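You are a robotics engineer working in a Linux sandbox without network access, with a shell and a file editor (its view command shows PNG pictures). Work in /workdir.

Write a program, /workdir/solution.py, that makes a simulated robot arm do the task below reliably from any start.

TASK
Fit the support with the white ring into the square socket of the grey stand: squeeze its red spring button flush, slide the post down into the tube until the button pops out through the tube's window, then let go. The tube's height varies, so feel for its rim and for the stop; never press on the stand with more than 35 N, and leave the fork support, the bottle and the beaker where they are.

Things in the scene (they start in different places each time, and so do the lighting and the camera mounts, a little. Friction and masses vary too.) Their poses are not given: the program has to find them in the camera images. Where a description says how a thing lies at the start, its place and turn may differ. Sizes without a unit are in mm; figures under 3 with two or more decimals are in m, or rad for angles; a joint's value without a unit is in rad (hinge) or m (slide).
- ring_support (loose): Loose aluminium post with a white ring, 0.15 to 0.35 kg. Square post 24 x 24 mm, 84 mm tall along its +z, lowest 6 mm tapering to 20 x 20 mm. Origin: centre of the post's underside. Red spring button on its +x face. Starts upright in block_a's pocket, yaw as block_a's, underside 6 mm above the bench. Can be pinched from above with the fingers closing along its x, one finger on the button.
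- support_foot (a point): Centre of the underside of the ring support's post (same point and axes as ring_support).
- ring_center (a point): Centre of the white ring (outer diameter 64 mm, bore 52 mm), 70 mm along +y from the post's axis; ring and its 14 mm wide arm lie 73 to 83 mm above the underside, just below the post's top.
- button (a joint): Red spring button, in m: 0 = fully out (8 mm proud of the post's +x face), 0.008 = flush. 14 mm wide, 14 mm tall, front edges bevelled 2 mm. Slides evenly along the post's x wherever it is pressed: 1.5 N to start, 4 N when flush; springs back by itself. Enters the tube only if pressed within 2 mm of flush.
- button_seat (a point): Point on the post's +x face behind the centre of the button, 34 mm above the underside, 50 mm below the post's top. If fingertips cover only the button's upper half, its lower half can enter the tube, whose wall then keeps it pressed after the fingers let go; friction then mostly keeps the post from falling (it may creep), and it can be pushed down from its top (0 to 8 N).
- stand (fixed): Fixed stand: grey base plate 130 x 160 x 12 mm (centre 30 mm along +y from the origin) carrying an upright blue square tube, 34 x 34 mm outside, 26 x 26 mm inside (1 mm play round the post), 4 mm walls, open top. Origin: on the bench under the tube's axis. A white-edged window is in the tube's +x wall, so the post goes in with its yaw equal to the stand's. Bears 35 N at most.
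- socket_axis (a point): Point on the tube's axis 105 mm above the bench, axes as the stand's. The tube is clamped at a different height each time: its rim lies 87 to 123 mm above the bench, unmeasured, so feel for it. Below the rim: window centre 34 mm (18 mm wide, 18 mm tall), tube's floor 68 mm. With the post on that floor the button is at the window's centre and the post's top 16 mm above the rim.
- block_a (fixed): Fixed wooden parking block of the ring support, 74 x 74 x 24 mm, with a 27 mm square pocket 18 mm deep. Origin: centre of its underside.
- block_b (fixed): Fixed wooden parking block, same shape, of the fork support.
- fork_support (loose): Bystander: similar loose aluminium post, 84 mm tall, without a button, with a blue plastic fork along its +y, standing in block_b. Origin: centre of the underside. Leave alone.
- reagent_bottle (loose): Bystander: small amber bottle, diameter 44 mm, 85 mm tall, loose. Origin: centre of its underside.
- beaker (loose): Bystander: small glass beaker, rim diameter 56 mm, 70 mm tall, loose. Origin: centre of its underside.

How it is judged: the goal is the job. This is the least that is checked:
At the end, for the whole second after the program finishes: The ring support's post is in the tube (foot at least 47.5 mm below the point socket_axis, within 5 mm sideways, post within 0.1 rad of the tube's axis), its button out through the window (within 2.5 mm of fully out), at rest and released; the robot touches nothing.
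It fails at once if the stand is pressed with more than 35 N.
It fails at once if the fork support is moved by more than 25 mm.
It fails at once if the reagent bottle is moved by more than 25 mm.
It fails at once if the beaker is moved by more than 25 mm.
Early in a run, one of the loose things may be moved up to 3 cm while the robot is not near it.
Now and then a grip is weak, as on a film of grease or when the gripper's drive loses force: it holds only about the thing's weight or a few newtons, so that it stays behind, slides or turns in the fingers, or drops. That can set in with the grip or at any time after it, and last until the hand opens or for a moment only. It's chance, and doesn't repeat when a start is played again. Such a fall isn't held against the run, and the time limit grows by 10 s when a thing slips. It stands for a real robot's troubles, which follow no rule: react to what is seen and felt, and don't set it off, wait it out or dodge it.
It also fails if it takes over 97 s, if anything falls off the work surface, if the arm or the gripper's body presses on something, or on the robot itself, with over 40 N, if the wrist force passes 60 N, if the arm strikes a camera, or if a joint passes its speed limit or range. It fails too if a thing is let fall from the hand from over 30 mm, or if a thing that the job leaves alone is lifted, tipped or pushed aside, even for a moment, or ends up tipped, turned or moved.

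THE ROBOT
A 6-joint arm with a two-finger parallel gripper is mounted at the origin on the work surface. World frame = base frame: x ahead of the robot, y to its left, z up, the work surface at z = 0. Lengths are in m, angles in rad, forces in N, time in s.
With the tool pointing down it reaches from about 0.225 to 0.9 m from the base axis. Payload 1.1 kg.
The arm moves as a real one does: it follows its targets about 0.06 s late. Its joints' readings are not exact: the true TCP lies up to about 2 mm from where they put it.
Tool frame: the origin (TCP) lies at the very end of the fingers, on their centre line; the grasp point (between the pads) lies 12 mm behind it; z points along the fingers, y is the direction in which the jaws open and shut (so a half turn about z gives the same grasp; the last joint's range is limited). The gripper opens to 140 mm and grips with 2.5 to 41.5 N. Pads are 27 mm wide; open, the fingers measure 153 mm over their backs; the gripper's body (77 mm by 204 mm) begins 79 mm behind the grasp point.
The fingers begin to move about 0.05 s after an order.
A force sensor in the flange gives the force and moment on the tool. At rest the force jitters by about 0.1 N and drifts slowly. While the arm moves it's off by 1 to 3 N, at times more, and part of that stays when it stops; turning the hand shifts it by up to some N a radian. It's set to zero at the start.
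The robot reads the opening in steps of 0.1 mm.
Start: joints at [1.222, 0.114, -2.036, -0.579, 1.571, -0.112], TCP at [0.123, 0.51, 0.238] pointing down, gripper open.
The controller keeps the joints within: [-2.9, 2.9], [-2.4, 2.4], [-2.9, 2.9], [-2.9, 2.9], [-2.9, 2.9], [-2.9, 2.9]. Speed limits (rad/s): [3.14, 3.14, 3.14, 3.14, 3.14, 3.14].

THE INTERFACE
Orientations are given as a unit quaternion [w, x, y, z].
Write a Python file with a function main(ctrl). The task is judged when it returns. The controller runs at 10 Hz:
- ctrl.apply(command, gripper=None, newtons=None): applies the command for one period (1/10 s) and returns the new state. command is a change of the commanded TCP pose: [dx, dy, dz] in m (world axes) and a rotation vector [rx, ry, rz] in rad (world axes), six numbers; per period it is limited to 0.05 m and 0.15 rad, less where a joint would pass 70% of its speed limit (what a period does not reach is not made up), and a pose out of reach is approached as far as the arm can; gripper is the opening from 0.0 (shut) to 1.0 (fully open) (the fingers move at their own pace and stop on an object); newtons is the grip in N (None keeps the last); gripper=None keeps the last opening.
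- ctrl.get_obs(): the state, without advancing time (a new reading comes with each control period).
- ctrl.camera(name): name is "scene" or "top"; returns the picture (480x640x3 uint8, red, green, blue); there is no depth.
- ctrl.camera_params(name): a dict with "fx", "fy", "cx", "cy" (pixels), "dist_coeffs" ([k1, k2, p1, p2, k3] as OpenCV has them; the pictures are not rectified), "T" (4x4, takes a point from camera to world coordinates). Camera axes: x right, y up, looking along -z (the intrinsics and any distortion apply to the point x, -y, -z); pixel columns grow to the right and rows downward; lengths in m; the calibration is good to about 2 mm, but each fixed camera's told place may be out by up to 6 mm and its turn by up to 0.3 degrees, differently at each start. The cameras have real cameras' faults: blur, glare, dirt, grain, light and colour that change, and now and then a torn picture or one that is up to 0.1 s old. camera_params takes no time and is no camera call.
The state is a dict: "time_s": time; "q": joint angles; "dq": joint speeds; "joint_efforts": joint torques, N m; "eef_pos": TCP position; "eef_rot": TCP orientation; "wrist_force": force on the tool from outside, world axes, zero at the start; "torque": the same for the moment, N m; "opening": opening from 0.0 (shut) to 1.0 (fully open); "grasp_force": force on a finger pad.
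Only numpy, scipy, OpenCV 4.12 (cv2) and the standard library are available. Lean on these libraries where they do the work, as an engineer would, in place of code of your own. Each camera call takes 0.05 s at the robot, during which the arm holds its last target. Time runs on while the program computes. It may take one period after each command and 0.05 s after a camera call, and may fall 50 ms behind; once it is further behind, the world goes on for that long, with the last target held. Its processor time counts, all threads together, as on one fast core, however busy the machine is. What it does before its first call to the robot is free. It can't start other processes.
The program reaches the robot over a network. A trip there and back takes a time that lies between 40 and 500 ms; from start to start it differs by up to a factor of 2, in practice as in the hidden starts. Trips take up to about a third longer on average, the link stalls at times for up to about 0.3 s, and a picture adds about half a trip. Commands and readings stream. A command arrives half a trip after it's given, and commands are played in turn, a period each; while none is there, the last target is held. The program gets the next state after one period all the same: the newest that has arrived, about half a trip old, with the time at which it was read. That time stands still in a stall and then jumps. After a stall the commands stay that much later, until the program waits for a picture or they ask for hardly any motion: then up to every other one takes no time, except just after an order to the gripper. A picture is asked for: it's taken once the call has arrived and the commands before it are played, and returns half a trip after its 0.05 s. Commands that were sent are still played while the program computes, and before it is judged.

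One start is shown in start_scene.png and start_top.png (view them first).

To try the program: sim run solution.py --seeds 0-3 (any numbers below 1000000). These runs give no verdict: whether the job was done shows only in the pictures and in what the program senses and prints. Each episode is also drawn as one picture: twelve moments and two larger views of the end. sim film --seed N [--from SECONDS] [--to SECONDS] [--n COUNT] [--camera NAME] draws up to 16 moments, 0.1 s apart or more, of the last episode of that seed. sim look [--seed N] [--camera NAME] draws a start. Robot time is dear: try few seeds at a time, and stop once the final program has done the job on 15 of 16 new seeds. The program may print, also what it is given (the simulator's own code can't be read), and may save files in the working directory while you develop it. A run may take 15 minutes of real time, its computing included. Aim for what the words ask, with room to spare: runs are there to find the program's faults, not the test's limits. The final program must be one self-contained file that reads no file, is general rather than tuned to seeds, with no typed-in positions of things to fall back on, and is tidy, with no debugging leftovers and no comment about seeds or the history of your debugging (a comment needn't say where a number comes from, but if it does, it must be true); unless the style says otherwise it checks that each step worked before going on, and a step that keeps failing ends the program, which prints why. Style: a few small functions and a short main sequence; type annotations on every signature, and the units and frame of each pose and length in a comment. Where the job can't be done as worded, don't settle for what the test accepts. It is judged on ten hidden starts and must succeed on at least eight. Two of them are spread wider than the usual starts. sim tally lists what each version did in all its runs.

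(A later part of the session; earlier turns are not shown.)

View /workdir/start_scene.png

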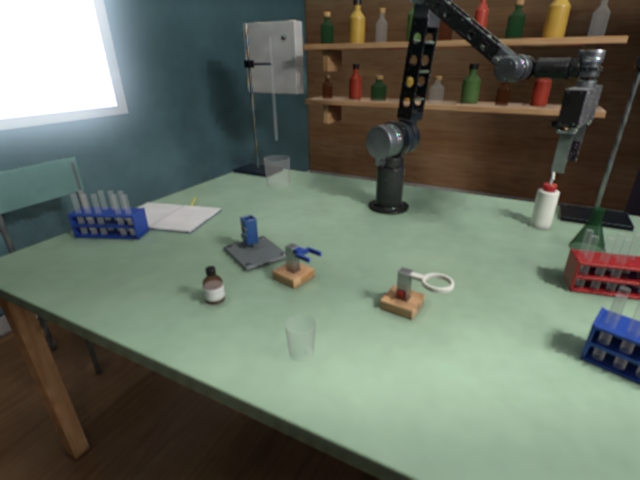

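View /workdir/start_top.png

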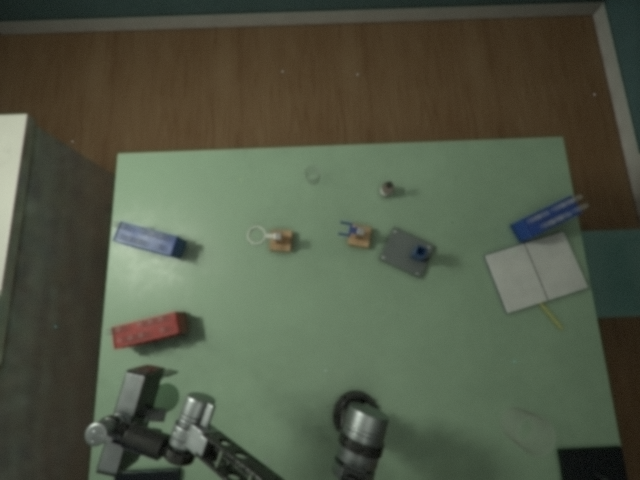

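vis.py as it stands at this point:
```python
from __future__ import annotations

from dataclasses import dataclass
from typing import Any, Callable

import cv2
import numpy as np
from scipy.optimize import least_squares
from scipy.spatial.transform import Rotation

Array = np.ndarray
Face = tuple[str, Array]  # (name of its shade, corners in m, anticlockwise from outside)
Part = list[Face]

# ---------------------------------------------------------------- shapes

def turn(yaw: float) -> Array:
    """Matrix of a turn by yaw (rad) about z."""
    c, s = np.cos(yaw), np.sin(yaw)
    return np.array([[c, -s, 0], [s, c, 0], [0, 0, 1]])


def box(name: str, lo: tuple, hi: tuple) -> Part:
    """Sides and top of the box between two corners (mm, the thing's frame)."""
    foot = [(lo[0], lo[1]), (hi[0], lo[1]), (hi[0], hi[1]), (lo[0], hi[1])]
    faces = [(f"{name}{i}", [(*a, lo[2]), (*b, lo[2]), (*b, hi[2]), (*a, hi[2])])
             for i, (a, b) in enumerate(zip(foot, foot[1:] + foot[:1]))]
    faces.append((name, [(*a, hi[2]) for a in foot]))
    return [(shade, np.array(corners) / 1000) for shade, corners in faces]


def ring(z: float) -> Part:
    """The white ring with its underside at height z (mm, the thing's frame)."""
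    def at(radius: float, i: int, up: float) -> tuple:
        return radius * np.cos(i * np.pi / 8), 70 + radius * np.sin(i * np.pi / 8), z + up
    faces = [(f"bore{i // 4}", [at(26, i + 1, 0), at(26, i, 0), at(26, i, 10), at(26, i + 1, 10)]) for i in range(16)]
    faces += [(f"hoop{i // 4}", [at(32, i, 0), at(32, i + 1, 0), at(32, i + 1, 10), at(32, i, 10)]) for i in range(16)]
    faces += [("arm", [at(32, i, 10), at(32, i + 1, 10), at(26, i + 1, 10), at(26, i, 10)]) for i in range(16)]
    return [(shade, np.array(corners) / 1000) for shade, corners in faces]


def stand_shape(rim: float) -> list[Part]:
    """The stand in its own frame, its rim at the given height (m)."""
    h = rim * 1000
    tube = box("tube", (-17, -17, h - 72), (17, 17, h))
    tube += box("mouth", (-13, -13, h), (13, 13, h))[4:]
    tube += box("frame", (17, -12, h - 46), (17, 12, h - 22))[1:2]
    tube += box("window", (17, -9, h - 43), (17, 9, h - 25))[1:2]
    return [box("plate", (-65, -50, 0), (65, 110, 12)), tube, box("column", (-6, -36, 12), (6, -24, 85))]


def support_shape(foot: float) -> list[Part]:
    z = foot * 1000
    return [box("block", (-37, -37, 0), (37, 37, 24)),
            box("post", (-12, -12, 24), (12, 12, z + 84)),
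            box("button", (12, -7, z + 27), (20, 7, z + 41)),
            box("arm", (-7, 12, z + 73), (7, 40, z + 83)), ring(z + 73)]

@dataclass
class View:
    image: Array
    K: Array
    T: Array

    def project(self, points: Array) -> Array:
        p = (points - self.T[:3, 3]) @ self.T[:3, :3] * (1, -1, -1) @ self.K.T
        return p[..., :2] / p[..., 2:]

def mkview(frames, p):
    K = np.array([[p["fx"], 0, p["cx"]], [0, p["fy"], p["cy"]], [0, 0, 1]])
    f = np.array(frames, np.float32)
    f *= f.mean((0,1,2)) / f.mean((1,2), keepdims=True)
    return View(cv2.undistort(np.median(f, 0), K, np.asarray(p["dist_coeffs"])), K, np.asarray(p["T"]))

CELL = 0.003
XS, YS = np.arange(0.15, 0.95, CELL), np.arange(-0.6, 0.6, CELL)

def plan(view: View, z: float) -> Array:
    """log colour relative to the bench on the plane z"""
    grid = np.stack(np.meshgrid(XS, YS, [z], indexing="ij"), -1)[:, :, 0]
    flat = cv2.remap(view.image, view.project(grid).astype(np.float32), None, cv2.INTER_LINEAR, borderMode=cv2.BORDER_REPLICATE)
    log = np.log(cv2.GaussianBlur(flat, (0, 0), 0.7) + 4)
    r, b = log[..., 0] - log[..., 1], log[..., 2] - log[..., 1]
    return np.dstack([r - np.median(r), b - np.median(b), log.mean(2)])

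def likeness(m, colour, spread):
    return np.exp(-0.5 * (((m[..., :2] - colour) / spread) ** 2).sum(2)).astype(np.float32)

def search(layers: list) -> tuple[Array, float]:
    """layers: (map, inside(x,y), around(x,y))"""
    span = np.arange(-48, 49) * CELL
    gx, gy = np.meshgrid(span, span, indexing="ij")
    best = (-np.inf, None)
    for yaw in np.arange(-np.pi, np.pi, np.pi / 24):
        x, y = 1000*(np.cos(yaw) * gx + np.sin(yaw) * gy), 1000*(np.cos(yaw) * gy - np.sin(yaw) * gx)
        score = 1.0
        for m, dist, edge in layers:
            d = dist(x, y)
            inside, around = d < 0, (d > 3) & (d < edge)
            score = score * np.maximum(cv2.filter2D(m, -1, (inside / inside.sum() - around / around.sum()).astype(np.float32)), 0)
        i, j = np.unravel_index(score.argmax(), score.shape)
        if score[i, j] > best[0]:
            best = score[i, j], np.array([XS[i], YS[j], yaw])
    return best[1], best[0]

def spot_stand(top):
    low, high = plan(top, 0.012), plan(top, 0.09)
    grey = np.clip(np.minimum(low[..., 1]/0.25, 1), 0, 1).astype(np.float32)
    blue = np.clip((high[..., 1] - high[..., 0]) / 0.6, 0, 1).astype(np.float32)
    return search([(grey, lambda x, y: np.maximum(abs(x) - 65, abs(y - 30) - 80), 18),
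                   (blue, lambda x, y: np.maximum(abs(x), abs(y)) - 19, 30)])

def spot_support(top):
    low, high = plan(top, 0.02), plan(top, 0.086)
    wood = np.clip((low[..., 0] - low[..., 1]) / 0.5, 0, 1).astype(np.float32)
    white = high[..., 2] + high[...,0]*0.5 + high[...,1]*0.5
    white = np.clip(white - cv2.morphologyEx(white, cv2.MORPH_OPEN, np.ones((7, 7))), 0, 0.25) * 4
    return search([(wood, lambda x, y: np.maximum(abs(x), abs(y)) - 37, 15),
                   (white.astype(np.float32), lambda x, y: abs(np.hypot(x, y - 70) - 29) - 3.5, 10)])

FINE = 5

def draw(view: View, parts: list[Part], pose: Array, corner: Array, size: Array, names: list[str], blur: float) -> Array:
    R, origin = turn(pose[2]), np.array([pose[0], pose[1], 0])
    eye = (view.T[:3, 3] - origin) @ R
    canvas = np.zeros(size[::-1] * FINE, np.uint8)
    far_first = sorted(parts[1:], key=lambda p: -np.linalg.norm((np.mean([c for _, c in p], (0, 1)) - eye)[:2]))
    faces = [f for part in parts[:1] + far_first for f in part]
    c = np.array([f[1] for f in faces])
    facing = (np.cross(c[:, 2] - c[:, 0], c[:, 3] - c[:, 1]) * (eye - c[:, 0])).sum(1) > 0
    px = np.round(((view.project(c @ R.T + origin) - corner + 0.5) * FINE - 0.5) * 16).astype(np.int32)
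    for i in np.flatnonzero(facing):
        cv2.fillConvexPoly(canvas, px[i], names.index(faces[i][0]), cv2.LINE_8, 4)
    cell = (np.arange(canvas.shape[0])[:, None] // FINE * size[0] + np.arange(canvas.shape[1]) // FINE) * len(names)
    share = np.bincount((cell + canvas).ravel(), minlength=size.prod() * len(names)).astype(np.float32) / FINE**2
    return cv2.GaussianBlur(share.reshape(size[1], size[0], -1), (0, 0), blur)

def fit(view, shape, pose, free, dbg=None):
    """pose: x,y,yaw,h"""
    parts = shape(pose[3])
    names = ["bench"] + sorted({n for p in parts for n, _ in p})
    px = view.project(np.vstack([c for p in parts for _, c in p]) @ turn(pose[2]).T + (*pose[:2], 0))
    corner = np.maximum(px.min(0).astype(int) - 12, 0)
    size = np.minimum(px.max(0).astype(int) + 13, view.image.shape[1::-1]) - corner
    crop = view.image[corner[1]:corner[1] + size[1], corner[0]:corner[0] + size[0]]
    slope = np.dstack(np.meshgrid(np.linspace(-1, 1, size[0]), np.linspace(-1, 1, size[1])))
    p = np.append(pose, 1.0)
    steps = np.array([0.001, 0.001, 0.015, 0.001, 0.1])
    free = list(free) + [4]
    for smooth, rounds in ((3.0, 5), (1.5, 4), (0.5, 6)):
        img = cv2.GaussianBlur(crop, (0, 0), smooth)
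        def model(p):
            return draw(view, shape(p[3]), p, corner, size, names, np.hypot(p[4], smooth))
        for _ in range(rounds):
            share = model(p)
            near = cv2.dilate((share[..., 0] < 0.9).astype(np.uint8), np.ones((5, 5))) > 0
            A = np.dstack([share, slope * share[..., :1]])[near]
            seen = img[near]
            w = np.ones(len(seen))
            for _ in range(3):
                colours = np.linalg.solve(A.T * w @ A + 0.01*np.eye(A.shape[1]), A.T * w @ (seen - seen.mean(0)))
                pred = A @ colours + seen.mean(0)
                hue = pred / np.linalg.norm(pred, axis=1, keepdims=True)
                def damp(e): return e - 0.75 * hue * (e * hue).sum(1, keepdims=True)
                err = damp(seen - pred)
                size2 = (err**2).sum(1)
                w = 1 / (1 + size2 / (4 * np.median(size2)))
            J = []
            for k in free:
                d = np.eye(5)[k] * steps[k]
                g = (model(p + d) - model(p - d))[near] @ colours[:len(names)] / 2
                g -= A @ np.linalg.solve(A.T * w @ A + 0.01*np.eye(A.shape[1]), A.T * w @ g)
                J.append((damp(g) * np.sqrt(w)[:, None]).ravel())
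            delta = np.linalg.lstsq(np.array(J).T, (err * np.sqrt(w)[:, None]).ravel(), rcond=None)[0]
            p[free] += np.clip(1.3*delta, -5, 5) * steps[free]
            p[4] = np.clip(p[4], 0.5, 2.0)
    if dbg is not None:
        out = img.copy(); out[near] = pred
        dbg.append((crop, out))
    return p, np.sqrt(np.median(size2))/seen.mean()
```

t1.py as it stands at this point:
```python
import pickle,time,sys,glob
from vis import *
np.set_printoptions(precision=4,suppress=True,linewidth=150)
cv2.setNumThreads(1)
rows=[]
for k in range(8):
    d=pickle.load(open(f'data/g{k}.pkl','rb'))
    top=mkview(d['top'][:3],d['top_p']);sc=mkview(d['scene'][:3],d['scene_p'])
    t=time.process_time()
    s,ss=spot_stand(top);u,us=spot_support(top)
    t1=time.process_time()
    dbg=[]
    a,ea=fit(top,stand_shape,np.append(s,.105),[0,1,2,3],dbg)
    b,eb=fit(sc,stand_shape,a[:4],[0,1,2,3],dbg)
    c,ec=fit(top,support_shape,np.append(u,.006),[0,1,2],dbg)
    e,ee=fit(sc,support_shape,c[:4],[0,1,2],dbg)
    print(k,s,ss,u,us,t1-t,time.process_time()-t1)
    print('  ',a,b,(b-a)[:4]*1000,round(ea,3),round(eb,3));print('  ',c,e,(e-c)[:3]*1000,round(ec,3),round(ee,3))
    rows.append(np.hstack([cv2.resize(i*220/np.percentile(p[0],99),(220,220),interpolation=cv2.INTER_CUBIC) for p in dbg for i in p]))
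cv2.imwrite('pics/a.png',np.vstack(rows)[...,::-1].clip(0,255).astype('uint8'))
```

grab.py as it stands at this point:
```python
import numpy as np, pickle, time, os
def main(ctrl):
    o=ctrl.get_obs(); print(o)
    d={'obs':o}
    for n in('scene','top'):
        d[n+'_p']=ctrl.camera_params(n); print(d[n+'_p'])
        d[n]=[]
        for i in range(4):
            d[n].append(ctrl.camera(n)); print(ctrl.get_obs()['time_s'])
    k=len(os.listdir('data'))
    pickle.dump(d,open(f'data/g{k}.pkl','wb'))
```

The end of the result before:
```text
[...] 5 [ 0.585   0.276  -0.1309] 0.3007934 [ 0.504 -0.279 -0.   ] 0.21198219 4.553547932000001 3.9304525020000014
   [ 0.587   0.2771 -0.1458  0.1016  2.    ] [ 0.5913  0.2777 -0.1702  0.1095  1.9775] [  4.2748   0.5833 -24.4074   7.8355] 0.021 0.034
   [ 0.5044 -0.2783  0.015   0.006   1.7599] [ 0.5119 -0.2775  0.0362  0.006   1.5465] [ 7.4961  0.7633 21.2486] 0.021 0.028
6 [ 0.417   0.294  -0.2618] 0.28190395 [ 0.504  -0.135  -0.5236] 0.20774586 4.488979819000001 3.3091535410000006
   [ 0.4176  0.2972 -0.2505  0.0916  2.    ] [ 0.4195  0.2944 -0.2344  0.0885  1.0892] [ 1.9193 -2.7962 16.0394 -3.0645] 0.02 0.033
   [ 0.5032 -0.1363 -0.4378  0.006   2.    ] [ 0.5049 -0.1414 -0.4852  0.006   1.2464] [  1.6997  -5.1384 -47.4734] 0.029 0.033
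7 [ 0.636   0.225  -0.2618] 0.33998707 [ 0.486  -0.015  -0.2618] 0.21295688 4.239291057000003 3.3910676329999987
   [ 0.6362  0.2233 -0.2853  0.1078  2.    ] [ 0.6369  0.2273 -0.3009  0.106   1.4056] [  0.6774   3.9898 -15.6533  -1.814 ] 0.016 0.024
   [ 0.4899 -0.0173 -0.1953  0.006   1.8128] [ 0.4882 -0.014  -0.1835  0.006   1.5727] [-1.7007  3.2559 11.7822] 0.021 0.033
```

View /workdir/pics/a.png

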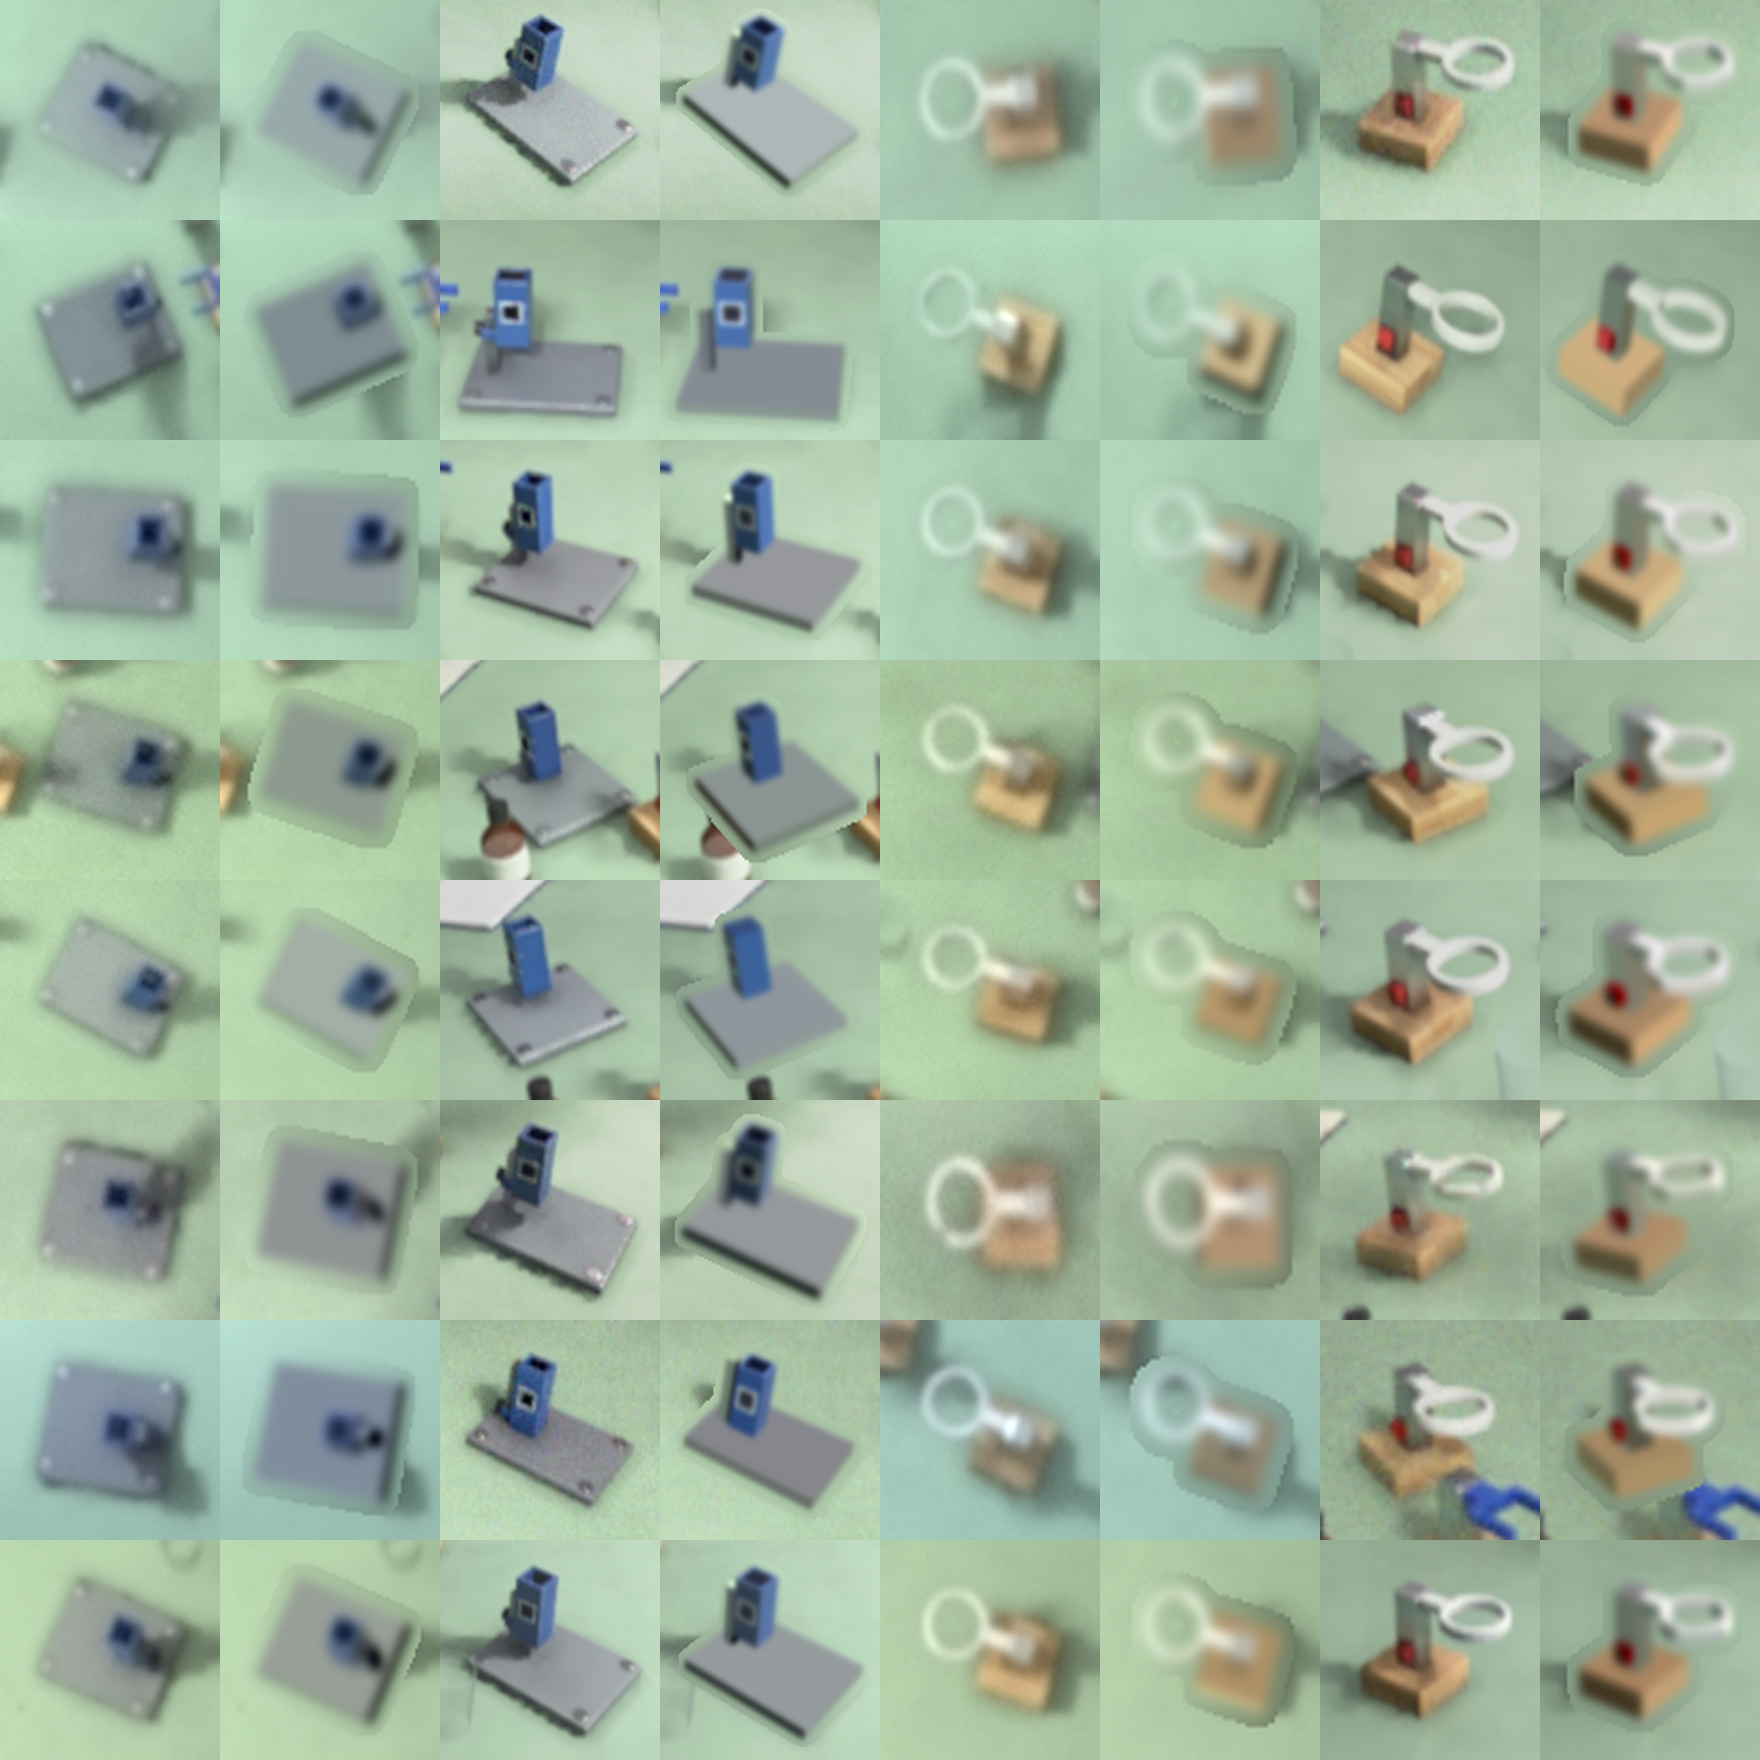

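```bash
cd /workdir; python3 - <<'E'
s=open('vis.py').read()
s=s.replace('''box("column", (-6, -36, 12), (6, -24, 85))]''','''box("column", (-5, -32, 12), (5, -22, h - 30)),
            box("clamp", (-8, -42, h - 62), (8, -17, h - 46))]''')
s=s.replace("CELL = 0.003","CELL = 0.004").replace("np.arange(-48, 49)","np.arange(-35, 36)").replace("np.pi / 24","np.pi / 16").replace("np.ones((7, 7))","np.ones((5, 5))")
i=s.index("def fit(")
s=s[:i]+'''def fit(view, shape, pose, free, dbg=None, blur=1.0, DAMP=0.6, LAM=1.0):
    """pose: x,y,yaw,h"""
    parts = shape(pose[3])
    names = ["bench"] + sorted({n for p in parts for n, _ in p})
    stuff = np.array([n.rstrip("0123").replace("bore","arm").replace("hoop","arm") for n in names] + ["dx", "dy"])
    same = stuff[:, None] == stuff
    prior = LAM * (np.eye(len(stuff)) - same / same.sum(1)) + 0.02 * np.eye(len(stuff))
    px = view.project(np.vstack([c for p in parts for _, c in p]) @ turn(pose[2]).T + (*pose[:2], 0))
    corner = np.maximum(px.min(0).astype(int) - 12, 0)
    size = np.minimum(px.max(0).astype(int) + 13, view.image.shape[1::-1]) - corner
    crop = view.image[corner[1]:corner[1] + size[1], corner[0]:corner[0] + size[0]]
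    slope = np.dstack(np.meshgrid(np.linspace(-1, 1, size[0]), np.linspace(-1, 1, size[1])))
    p = np.append(pose, blur)
    steps = np.array([0.001, 0.001, 0.015, 0.001, 0.1])
    free = list(free)
    for smooth, rounds in ((3.0, 4), (1.5, 3), (0.4, 6)):
        img = cv2.GaussianBlur(crop, (0, 0), smooth)
        def model(p):
            return draw(view, shape(p[3]), p, corner, size, names, np.hypot(p[4], smooth))
        for _ in range(rounds):
            share = model(p)
            near = cv2.dilate((share[..., 0] < 0.9).astype(np.uint8), np.ones((5, 5))) > 0
            A = np.dstack([share, slope * share[..., :1]])[near]
            seen = img[near]
            w = np.ones(len(seen))
            for _ in range(3):
                solve = np.linalg.solve(A.T * w @ A + prior, A.T * w)
                colours = solve @ (seen - seen.mean(0))
                pred = A @ colours + seen.mean(0)
                hue = pred / np.linalg.norm(pred, axis=1, keepdims=True)
                def damp(e): return e - DAMP * hue * (e * hue).sum(1, keepdims=True)
                err = damp(seen - pred)
                size2 = (err**2).sum(1)
                w = 1 / (1 + size2 / (6 * np.median(size2)))
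            J = []
            for k in free:
                d = np.eye(5)[k] * steps[k]
                g = (model(p + d) - model(p - d))[near] @ colours[:len(names)] / 2
                J.append((damp(g) * np.sqrt(w)[:, None]).ravel())
            delta = np.linalg.lstsq(np.array(J).T, (err * np.sqrt(w)[:, None]).ravel(), rcond=None)[0]
            p[free] += np.clip(1.4*delta, -6, 6) * steps[free]
    if dbg is not None:
        out = img.copy(); out[near] = pred
        dbg.append((crop, out))
    return p, np.sqrt(np.median(size2))/seen.mean()
'''
open('vis.py','w').write(s)
t=open('t1.py').read()
t=t.replace("[0,1,2,3],dbg)\n    b","[0,1,2,3],dbg,1.2)\n    b").replace("[0,1,2],dbg)\n    e","[0,1,2],dbg,1.2)\n    e").replace("dbg)\n    c","dbg,.8)\n    c").replace("[0,1,2],dbg)\n    print","[0,1,2],dbg,.8)\n    print")
open('t1.py','w').write(t)
E
OMP_NUM_THREADS=1 OPENBLAS_NUM_THREADS=1 python3 t1.py
```

View /workdir/pics/a.png

```text
0 [ 0.634   0.352  -0.3927] 0.21031144 [ 0.606 -0.028  0.   ] 0.13930714 2.22297098 3.1233982250000003
   [ 0.6325  0.3512 -0.4725  0.11    1.2   ] [ 0.618   0.3496 -0.4874  0.112   0.8   ] [-14.4369  -1.6167 -14.9237   2.0678] 0.03 0.043
   [ 0.6083 -0.0287  0.0475  0.006   1.2   ] [ 0.5957 -0.0341  0.0983  0.006   0.8   ] [-12.5581  -5.3696  50.7924] 0.029 0.045
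1 [ 0.578  -0.012   0.3927] 0.33131397 [ 0.55    0.312  -0.3927] 0.08799097 1.9217446950000001 2.428142242
   [ 0.5728 -0.0101  0.3171  0.1342  1.2   ] [ 0.5887 -0.0121  0.3196  0.133   0.8   ] [15.9237 -2.0568  2.4944 -1.2297] 0.036 0.043
   [ 0.5475  0.3093 -0.3807  0.006   1.2   ] [ 0.5605  0.303  -0.3669  0.006   0.8   ] [12.9555 -6.2756 13.8318] 0.037 0.035
2 [ 0.562 -0.096  0.   ] 0.35216627 [ 0.57    0.156  -0.3927] 0.107495815 1.9563932400000006 2.1972280909999995
   [ 0.561  -0.0987  0.0243  0.1106  1.2   ] [ 0.5632 -0.0918  0.0203  0.1111  0.8   ] [ 2.1903  6.8881 -4.0148  0.5257] 0.027 0.033
   [ 0.5786  0.1523 -0.2489  0.006   1.2   ] [ 0.5833  0.158  -0.2411  0.006   0.8   ] [4.7862 5.7363 7.7364] 0.032 0.038
3 [ 0.61   -0.204  -0.3927] 0.31576407 [ 0.626 -0.008 -0.589] 0.17689992 1.926160138000002 1.8692519719999972
   [ 0.6117 -0.2078 -0.4411  0.0996  1.2   ] [ 0.6166 -0.1966 -0.4744  0.0882  0.8   ] [  4.9519  11.1737 -33.3502 -11.3711] 0.043 0.058
   [ 0.6307 -0.0144 -0.4852  0.006   1.2   ] [ 0.6303 -0.0086 -0.4628  0.006   0.8   ] [-0.3869  5.8195 22.4017] 0.038 0.049
4 [ 0.61   -0.296  -0.3927] 0.36484453 [ 0.682  -0.008  -0.3927] 0.15859371 1.8893991220000004 2.0454594869999987
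   [ 0.6125 -0.2992 -0.433   0.0956  1.2   ] [ 0.6149 -0.3057 -0.4411  0.0922  0.8   ] [ 2.3348 -6.5589 -8.0631 -3.4369] 0.03 0.045
   [ 0.6899 -0.0144 -0.2361  0.006   1.2   ] [ 0.6932 -0.0168 -0.1701  0.006   0.8   ] [ 3.3031 -2.4015 65.9892] 0.034 0.048
5 [ 0.582   0.276  -0.1963] 0.28877574 [ 0.502 -0.28   0.   ] 0.1734941 2.2791533689999994 3.002893653000001
   [ 0.5871  0.2756 -0.1751  0.1039  1.2   ] [ 0.5902  0.2778 -0.166   0.1085  0.8   ] [3.0958 2.1939 9.1209 4.6154] 0.04 0.051
   [ 0.5037 -0.2785  0.0013  0.006   1.2   ] [ 0.5111 -0.2775  0.0455  0.006   0.8   ] [ 7.4074  1.0136 44.1189] 0.033 0.04
6 [ 0.418   0.296  -0.1963] 0.26995376 [ 0.498 -0.132 -0.589] 0.17276333 2.0279924990000033 2.1546628669999954
   [ 0.4147  0.2946 -0.2187  0.0936  1.2   ] [ 0.419   0.2944 -0.238   0.0881  0.8   ] [  4.2894  -0.1607 -19.3721  -5.4509] 0.047 0.045
   [ 0.5034 -0.1355 -0.5161  0.006   1.2   ] [ 0.5047 -0.1409 -0.4774  0.006   0.8   ] [ 1.2881 -5.4062 38.7501] 0.057 0.049
7 [ 0.634   0.224  -0.3927] 0.33397207 [ 0.49   -0.016  -0.1963] 0.17988329 2.067494497999995 2.5824527310000036
   [ 0.6366  0.2229 -0.2992  0.1049  1.2   ] [ 0.6366  0.2275 -0.3023  0.1059  0.8   ] [ 0.0792  4.5803 -3.0896  0.909 ] 0.034 0.04
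   [ 0.4903 -0.0167 -0.1997  0.006   1.2   ] [ 0.4879 -0.014  -0.1807  0.006   0.8   ] [-2.4067  2.6234 18.9958] 0.035 0.047
```

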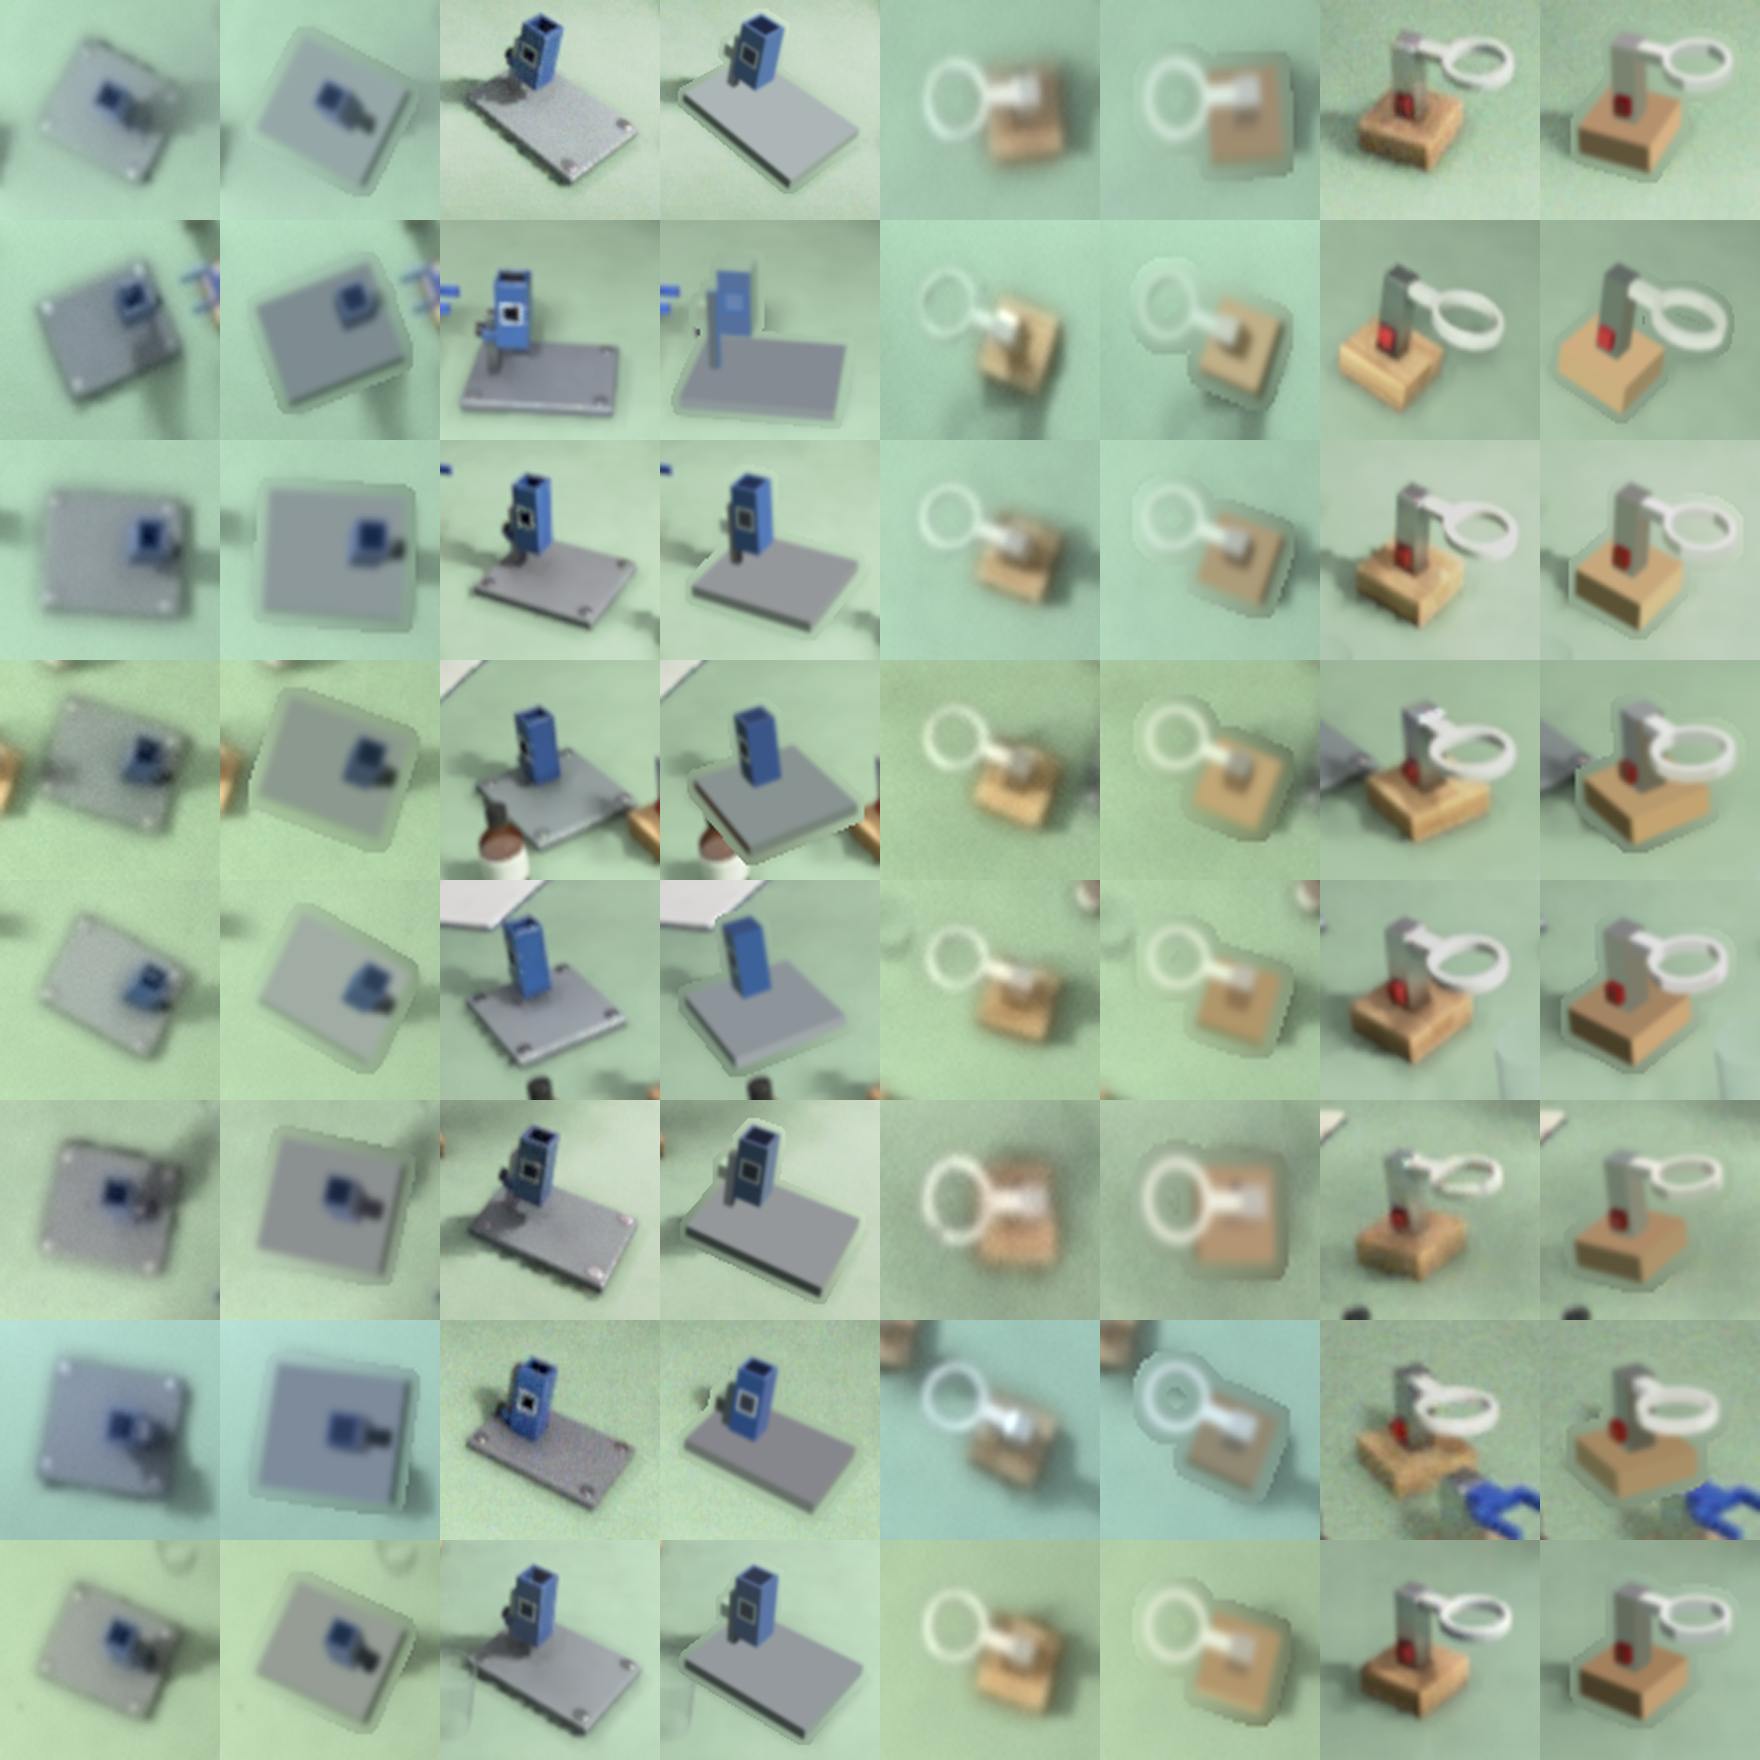

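```bash
cd /workdir; python3 - <<'E'
s=open('vis.py').read()
s=s.replace("DAMP=0.6, LAM=1.0)","DAMP=0.6, LAM=1.0, ROB=6, FB=False, SCH=((3.0, 4), (1.5, 4), (0.4, 8)))").replace("((3.0, 4), (1.5, 3), (0.4, 6)):","SCH:").replace("(6 * np.median","(ROB * np.median")
s=s.replace("                J.append(","                g -= A @ (solve @ g) * 0.7\n                J.append(")
s=s.replace("free = list(free)\n","free = list(free)+[4]*FB\n").replace("* steps[free]\n","* steps[free]\n            p[3]=np.clip(p[3],0.085,0.125) if 3 in free else p[3]\n            p[4]=np.clip(p[4],.5,2.2)\n")
open('vis.py','w').write(s)
E
cat > t2.py <<'E'
import pickle,time,sys,glob
from vis import *
from multiprocessing import Pool
np.set_printoptions(precision=1,suppress=True,linewidth=170)
cv2.setNumThreads(1)
def one(a):
    k,kw=a
    d=pickle.load(open(f'data/g{k}.pkl','rb'))
    top=mkview(d['top'][:3],d['top_p']);sc=mkview(d['scene'][:3],d['scene_p'])
    s,ss=spot_stand(top);u,us=spot_support(top)
    a,ea=fit(top,stand_shape,np.append(s,.105),[0,1,2,3],None,1.6,**kw)
    b,eb=fit(sc,stand_shape,np.append(a[:3],.105),[0,1,2,3],None,.9,**kw)
    c,ec=fit(top,support_shape,np.append(u,.006),[0,1,2],None,1.6,**kw)
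    e,ee=fit(sc,support_shape,c[:4],[0,1,2],None,.9,**kw)
    return np.r_[(b-a)[:4]*1000,(e-c)[:3]*1000,b[2:4]*1000,e[2]*1000,a[4],b[4],c[4],e[4]]
if __name__=='__main__':
  for kw in [{},dict(FB=True),dict(ROB=30),dict(ROB=30,DAMP=.8),dict(ROB=30,DAMP=.3),dict(ROB=30,LAM=0.1)]:
    r=np.array(Pool(4).map(one,[(k,kw) for k in range(8)]));print(kw);print(r);print('rms',np.sqrt((r[:,[2,3,6]]**2).mean(0)),np.sqrt(((r[:,:2]-r[:,4:6])**2).mean(0)))
E
OMP_NUM_THREADS=1 OPENBLAS_NUM_THREADS=1 python3 t2.py
```

```text
{}
[[ -14.4   -1.9  -17.5    2.4  -12.6   -5.2   47.3 -486.2  112.2  100.3    1.6    0.9    1.6    0.9]
 [  19.    -2.2   27.5   -3.    13.1   -5.9    3.1  360.1  121.8 -367.5    1.6    0.9    1.6    0.9]
 [   1.3    7.1  -10.2    4.7    5.6    5.9   13.7   20.6  111.2 -239.5    1.6    0.9    1.6    0.9]
 [   4.6   11.4  -19.8   -9.3   -0.3    5.9   20.4 -456.    88.7 -461.9    1.6    0.9    1.6    0.9]
 [   6.    -3.3   -9.4   -2.9    3.7   -2.1   64.4 -435.6   94.2 -170.7    1.6    0.9    1.6    0.9]
 [   2.6    1.3  -11.5    8.8    7.4    0.8   35.4 -166.1  108.7   39.2    1.6    0.9    1.6    0.9]
 [   3.6   -0.9  -13.    -3.2    1.5   -5.3   37.7 -238.2   88.2 -483.4    1.6    0.9    1.6    0.9]
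 [   1.1    5.3  -15.8   -2.9   -2.5    2.8   13.4 -301.4  106.  -182.3    1.6    0.9    1.6    0.9]]
rms [16.6  5.3 35.1] [4.  3.2]
{'FB': True}
[[ -14.4   -1.9  -18.5    4.3  -12.5   -5.    47.9 -489.9  112.6   99.4    2.2    1.8    1.7    1.2]
 [  20.2   -2.3    9.1   -3.3   13.1   -5.9  -15.5  361.6  121.7 -362.3    1.8    1.1    1.9    1.2]
 [   1.3    7.1   -2.3    7.1    5.2    6.2    1.7   20.2  111.2 -235.9    2.2    0.9    1.8    1.3]
 [   8.4    5.4  -34.9  -31.     0.4    5.7   23.8 -467.4   88.  -458.1    2.2    1.3    1.4    1.5]
 [   6.9   -2.4   -0.3   -3.1    4.4   -2.2   72.9 -434.2   94.9 -163.3    2.2    1.1    1.6    1.5]
 [   4.4    1.8   -2.3    6.3    8.3    1.3   46.1 -172.   109.3   49.6    2.2    2.1    1.4    1.3]
 [   4.6   -1.    -2.7    0.2    1.3   -4.8   22.6 -234.7   88.3 -482.5    2.2    1.     2.     1.1]
 [  -1.4    3.7  -11.7    3.7   -2.     2.8   21.7 -302.3  106.  -176.3    2.2    1.5    1.5    1.2]]
rms [15.  11.7 37.9] [4.6 2.2]
{'ROB': 30}
[[ -14.7   -1.7  -26.1    2.7  -12.6   -4.7   46.4 -486.6  112.2  100.4    1.6    0.9    1.6    0.9]
 [  20.4   -3.2    5.    -3.7   13.6   -6.1    6.8  355.2  121.3 -362.7    1.6    0.9    1.6    0.9]
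 [   4.7   18.5   29.   -10.9    4.9    8.2  -28.6   21.2  111.  -241.4    1.6    0.9    1.6    0.9]
 [  13.2    6.5  -82.6  -35.6   -0.9    6.7    5.3 -503.5   89.4 -464.1    1.6    0.9    1.6    0.9]
 [   2.2   -7.4  -11.5   -5.6    3.6   -1.5   75.5 -442.    91.4 -167.7    1.6    0.9    1.6    0.9]
 [   2.2    2.     0.9    8.3    7.7    1.    35.  -169.7  108.6   44.     1.6    0.9    1.6    0.9]
 [   5.6   -1.3    0.5   -2.7    1.7   -4.9   37.1 -232.8   88.3 -480.4    1.6    0.9    1.6    0.9]
 [   2.9    6.1   15.3  -10.8   -2.9    3.2    3.6 -300.7  105.6 -184.4    1.6    0.9    1.6    0.9]]
rms [33.  14.3 37.7] [6.4 4.8]
{'ROB': 30, 'DAMP': 0.8}
[[ -14.    -2.1  -22.2    2.1  -13.7   -4.7   33.9 -485.1  112.2   86.1    1.6    0.9    1.6    0.9]
 [  18.2   -3.1    8.1   -3.5   12.5   -6.7   -2.6  352.1  121.5 -366.5    1.6    0.9    1.6    0.9]
 [   2.9    5.3   -3.6   -1.8    4.8    6.1   12.4   25.3  111.3 -244.3    1.6    0.9    1.6    0.9]
 [   5.3   10.7  -30.2  -10.8   -1.3    6.2   10.9 -470.9   89.6 -470.4    1.6    0.9    1.6    0.9]
 [   4.4   -5.1   -4.9   -1.5    3.    -1.5   66.7 -434.8   93.5 -176.5    1.6    0.9    1.6    0.9]
 [   5.4    1.7  -16.2    3.3    6.     0.8   23.5 -167.   109.    38.2    1.6    0.9    1.6    0.9]
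 [   3.4   -2.1   10.1   -0.9    0.1   -5.3    8.5 -230.7   88.6 -489.6    1.6    0.9    1.6    0.9]
 [   0.1    4.   -23.5   -0.4   -3.3    3.5   10.7 -299.9  105.5 -186.5    1.6    0.9    1.6    0.9]]
rms [17.4  4.3 28.7] [3.6 2.8]
{'ROB': 30, 'DAMP': 0.3}
[[ -15.6   -2.2  -31.6    7.   -12.2   -4.7   50.2 -488.5  112.2  107.3    1.6    0.9    1.6    0.9]
 [  20.    -3.8   26.1   -3.7   15.6   -6.7   25.1  357.4  121.3 -357.8    1.6    0.9    1.6    0.9]
 [   4.4   21.3   15.2   -6.1    6.1    9.1   -5.    16.5  110.8 -235.7    1.6    0.9    1.6    0.9]
 [  16.3    4.9  -79.1  -36.2   -5.2   14.1   51.  -510.    88.8 -458.5    1.6    0.9    1.6    0.9]
 [  -0.8   -5.8  -31.6   -0.4    3.7   24.7  268.2 -450.    88.9 -350.2    1.6    0.9    1.6    0.9]
 [  -0.5    2.    -4.    17.5    9.6    1.    60.  -171.4  108.5   49.9    1.6    0.9    1.6    0.9]
 [   7.7   -0.7  -19.1    3.4    2.2   -3.8   29.8 -234.9   88.4 -474.6    1.6    0.9    1.6    0.9]
 [  -2.1    4.6  -11.4    3.5   -2.5    2.7   14.6 -302.3  105.6 -171.3    1.6    0.9    1.6    0.9]]
rms [ 34.8  14.8 101.5] [ 9.  12.2]
{'ROB': 30, 'LAM': 0.1}
[[ -15.5   -2.5  -34.1    6.   -12.6   -4.5   28.  -491.3  112.    96.3    1.6    0.9    1.6    0.9]
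 [  18.6   -2.7   -4.4   -3.7   15.2   -5.9   10.   355.5  121.3 -364.9    1.6    0.9    1.6    0.9]
 [   1.5   20.5   -4.    -4.     5.5    8.4  -25.1   23.1  111.2 -240.1    1.6    0.9    1.6    0.9]
 [  14.6    5.6  -97.5  -35.7    1.6    6.8   20.  -523.    89.3 -463.8    1.6    0.9    1.6    0.9]
 [   1.8   -7.1  -13.9   -5.1    7.2   -1.3  129.  -444.5   91.3 -167.9    1.6    0.9    1.6    0.9]
 [   1.2    1.   -25.5   13.     8.1    0.4   35.9 -170.2  108.6   41.8    1.6    0.9    1.6    0.9]
 [   5.5   -1.4   -0.7   -7.9    0.8   -3.9  -22.1 -231.8   88.4 -482.1    1.6    0.9    1.6    0.9]
 [  -1.4    3.8  -30.6    4.3   -2.4    3.3    7.8 -302.1  105.5 -178.4    1.6    0.9    1.6    0.9]]
rms [39.5 14.2 50.5] [6.2 5. ]
```

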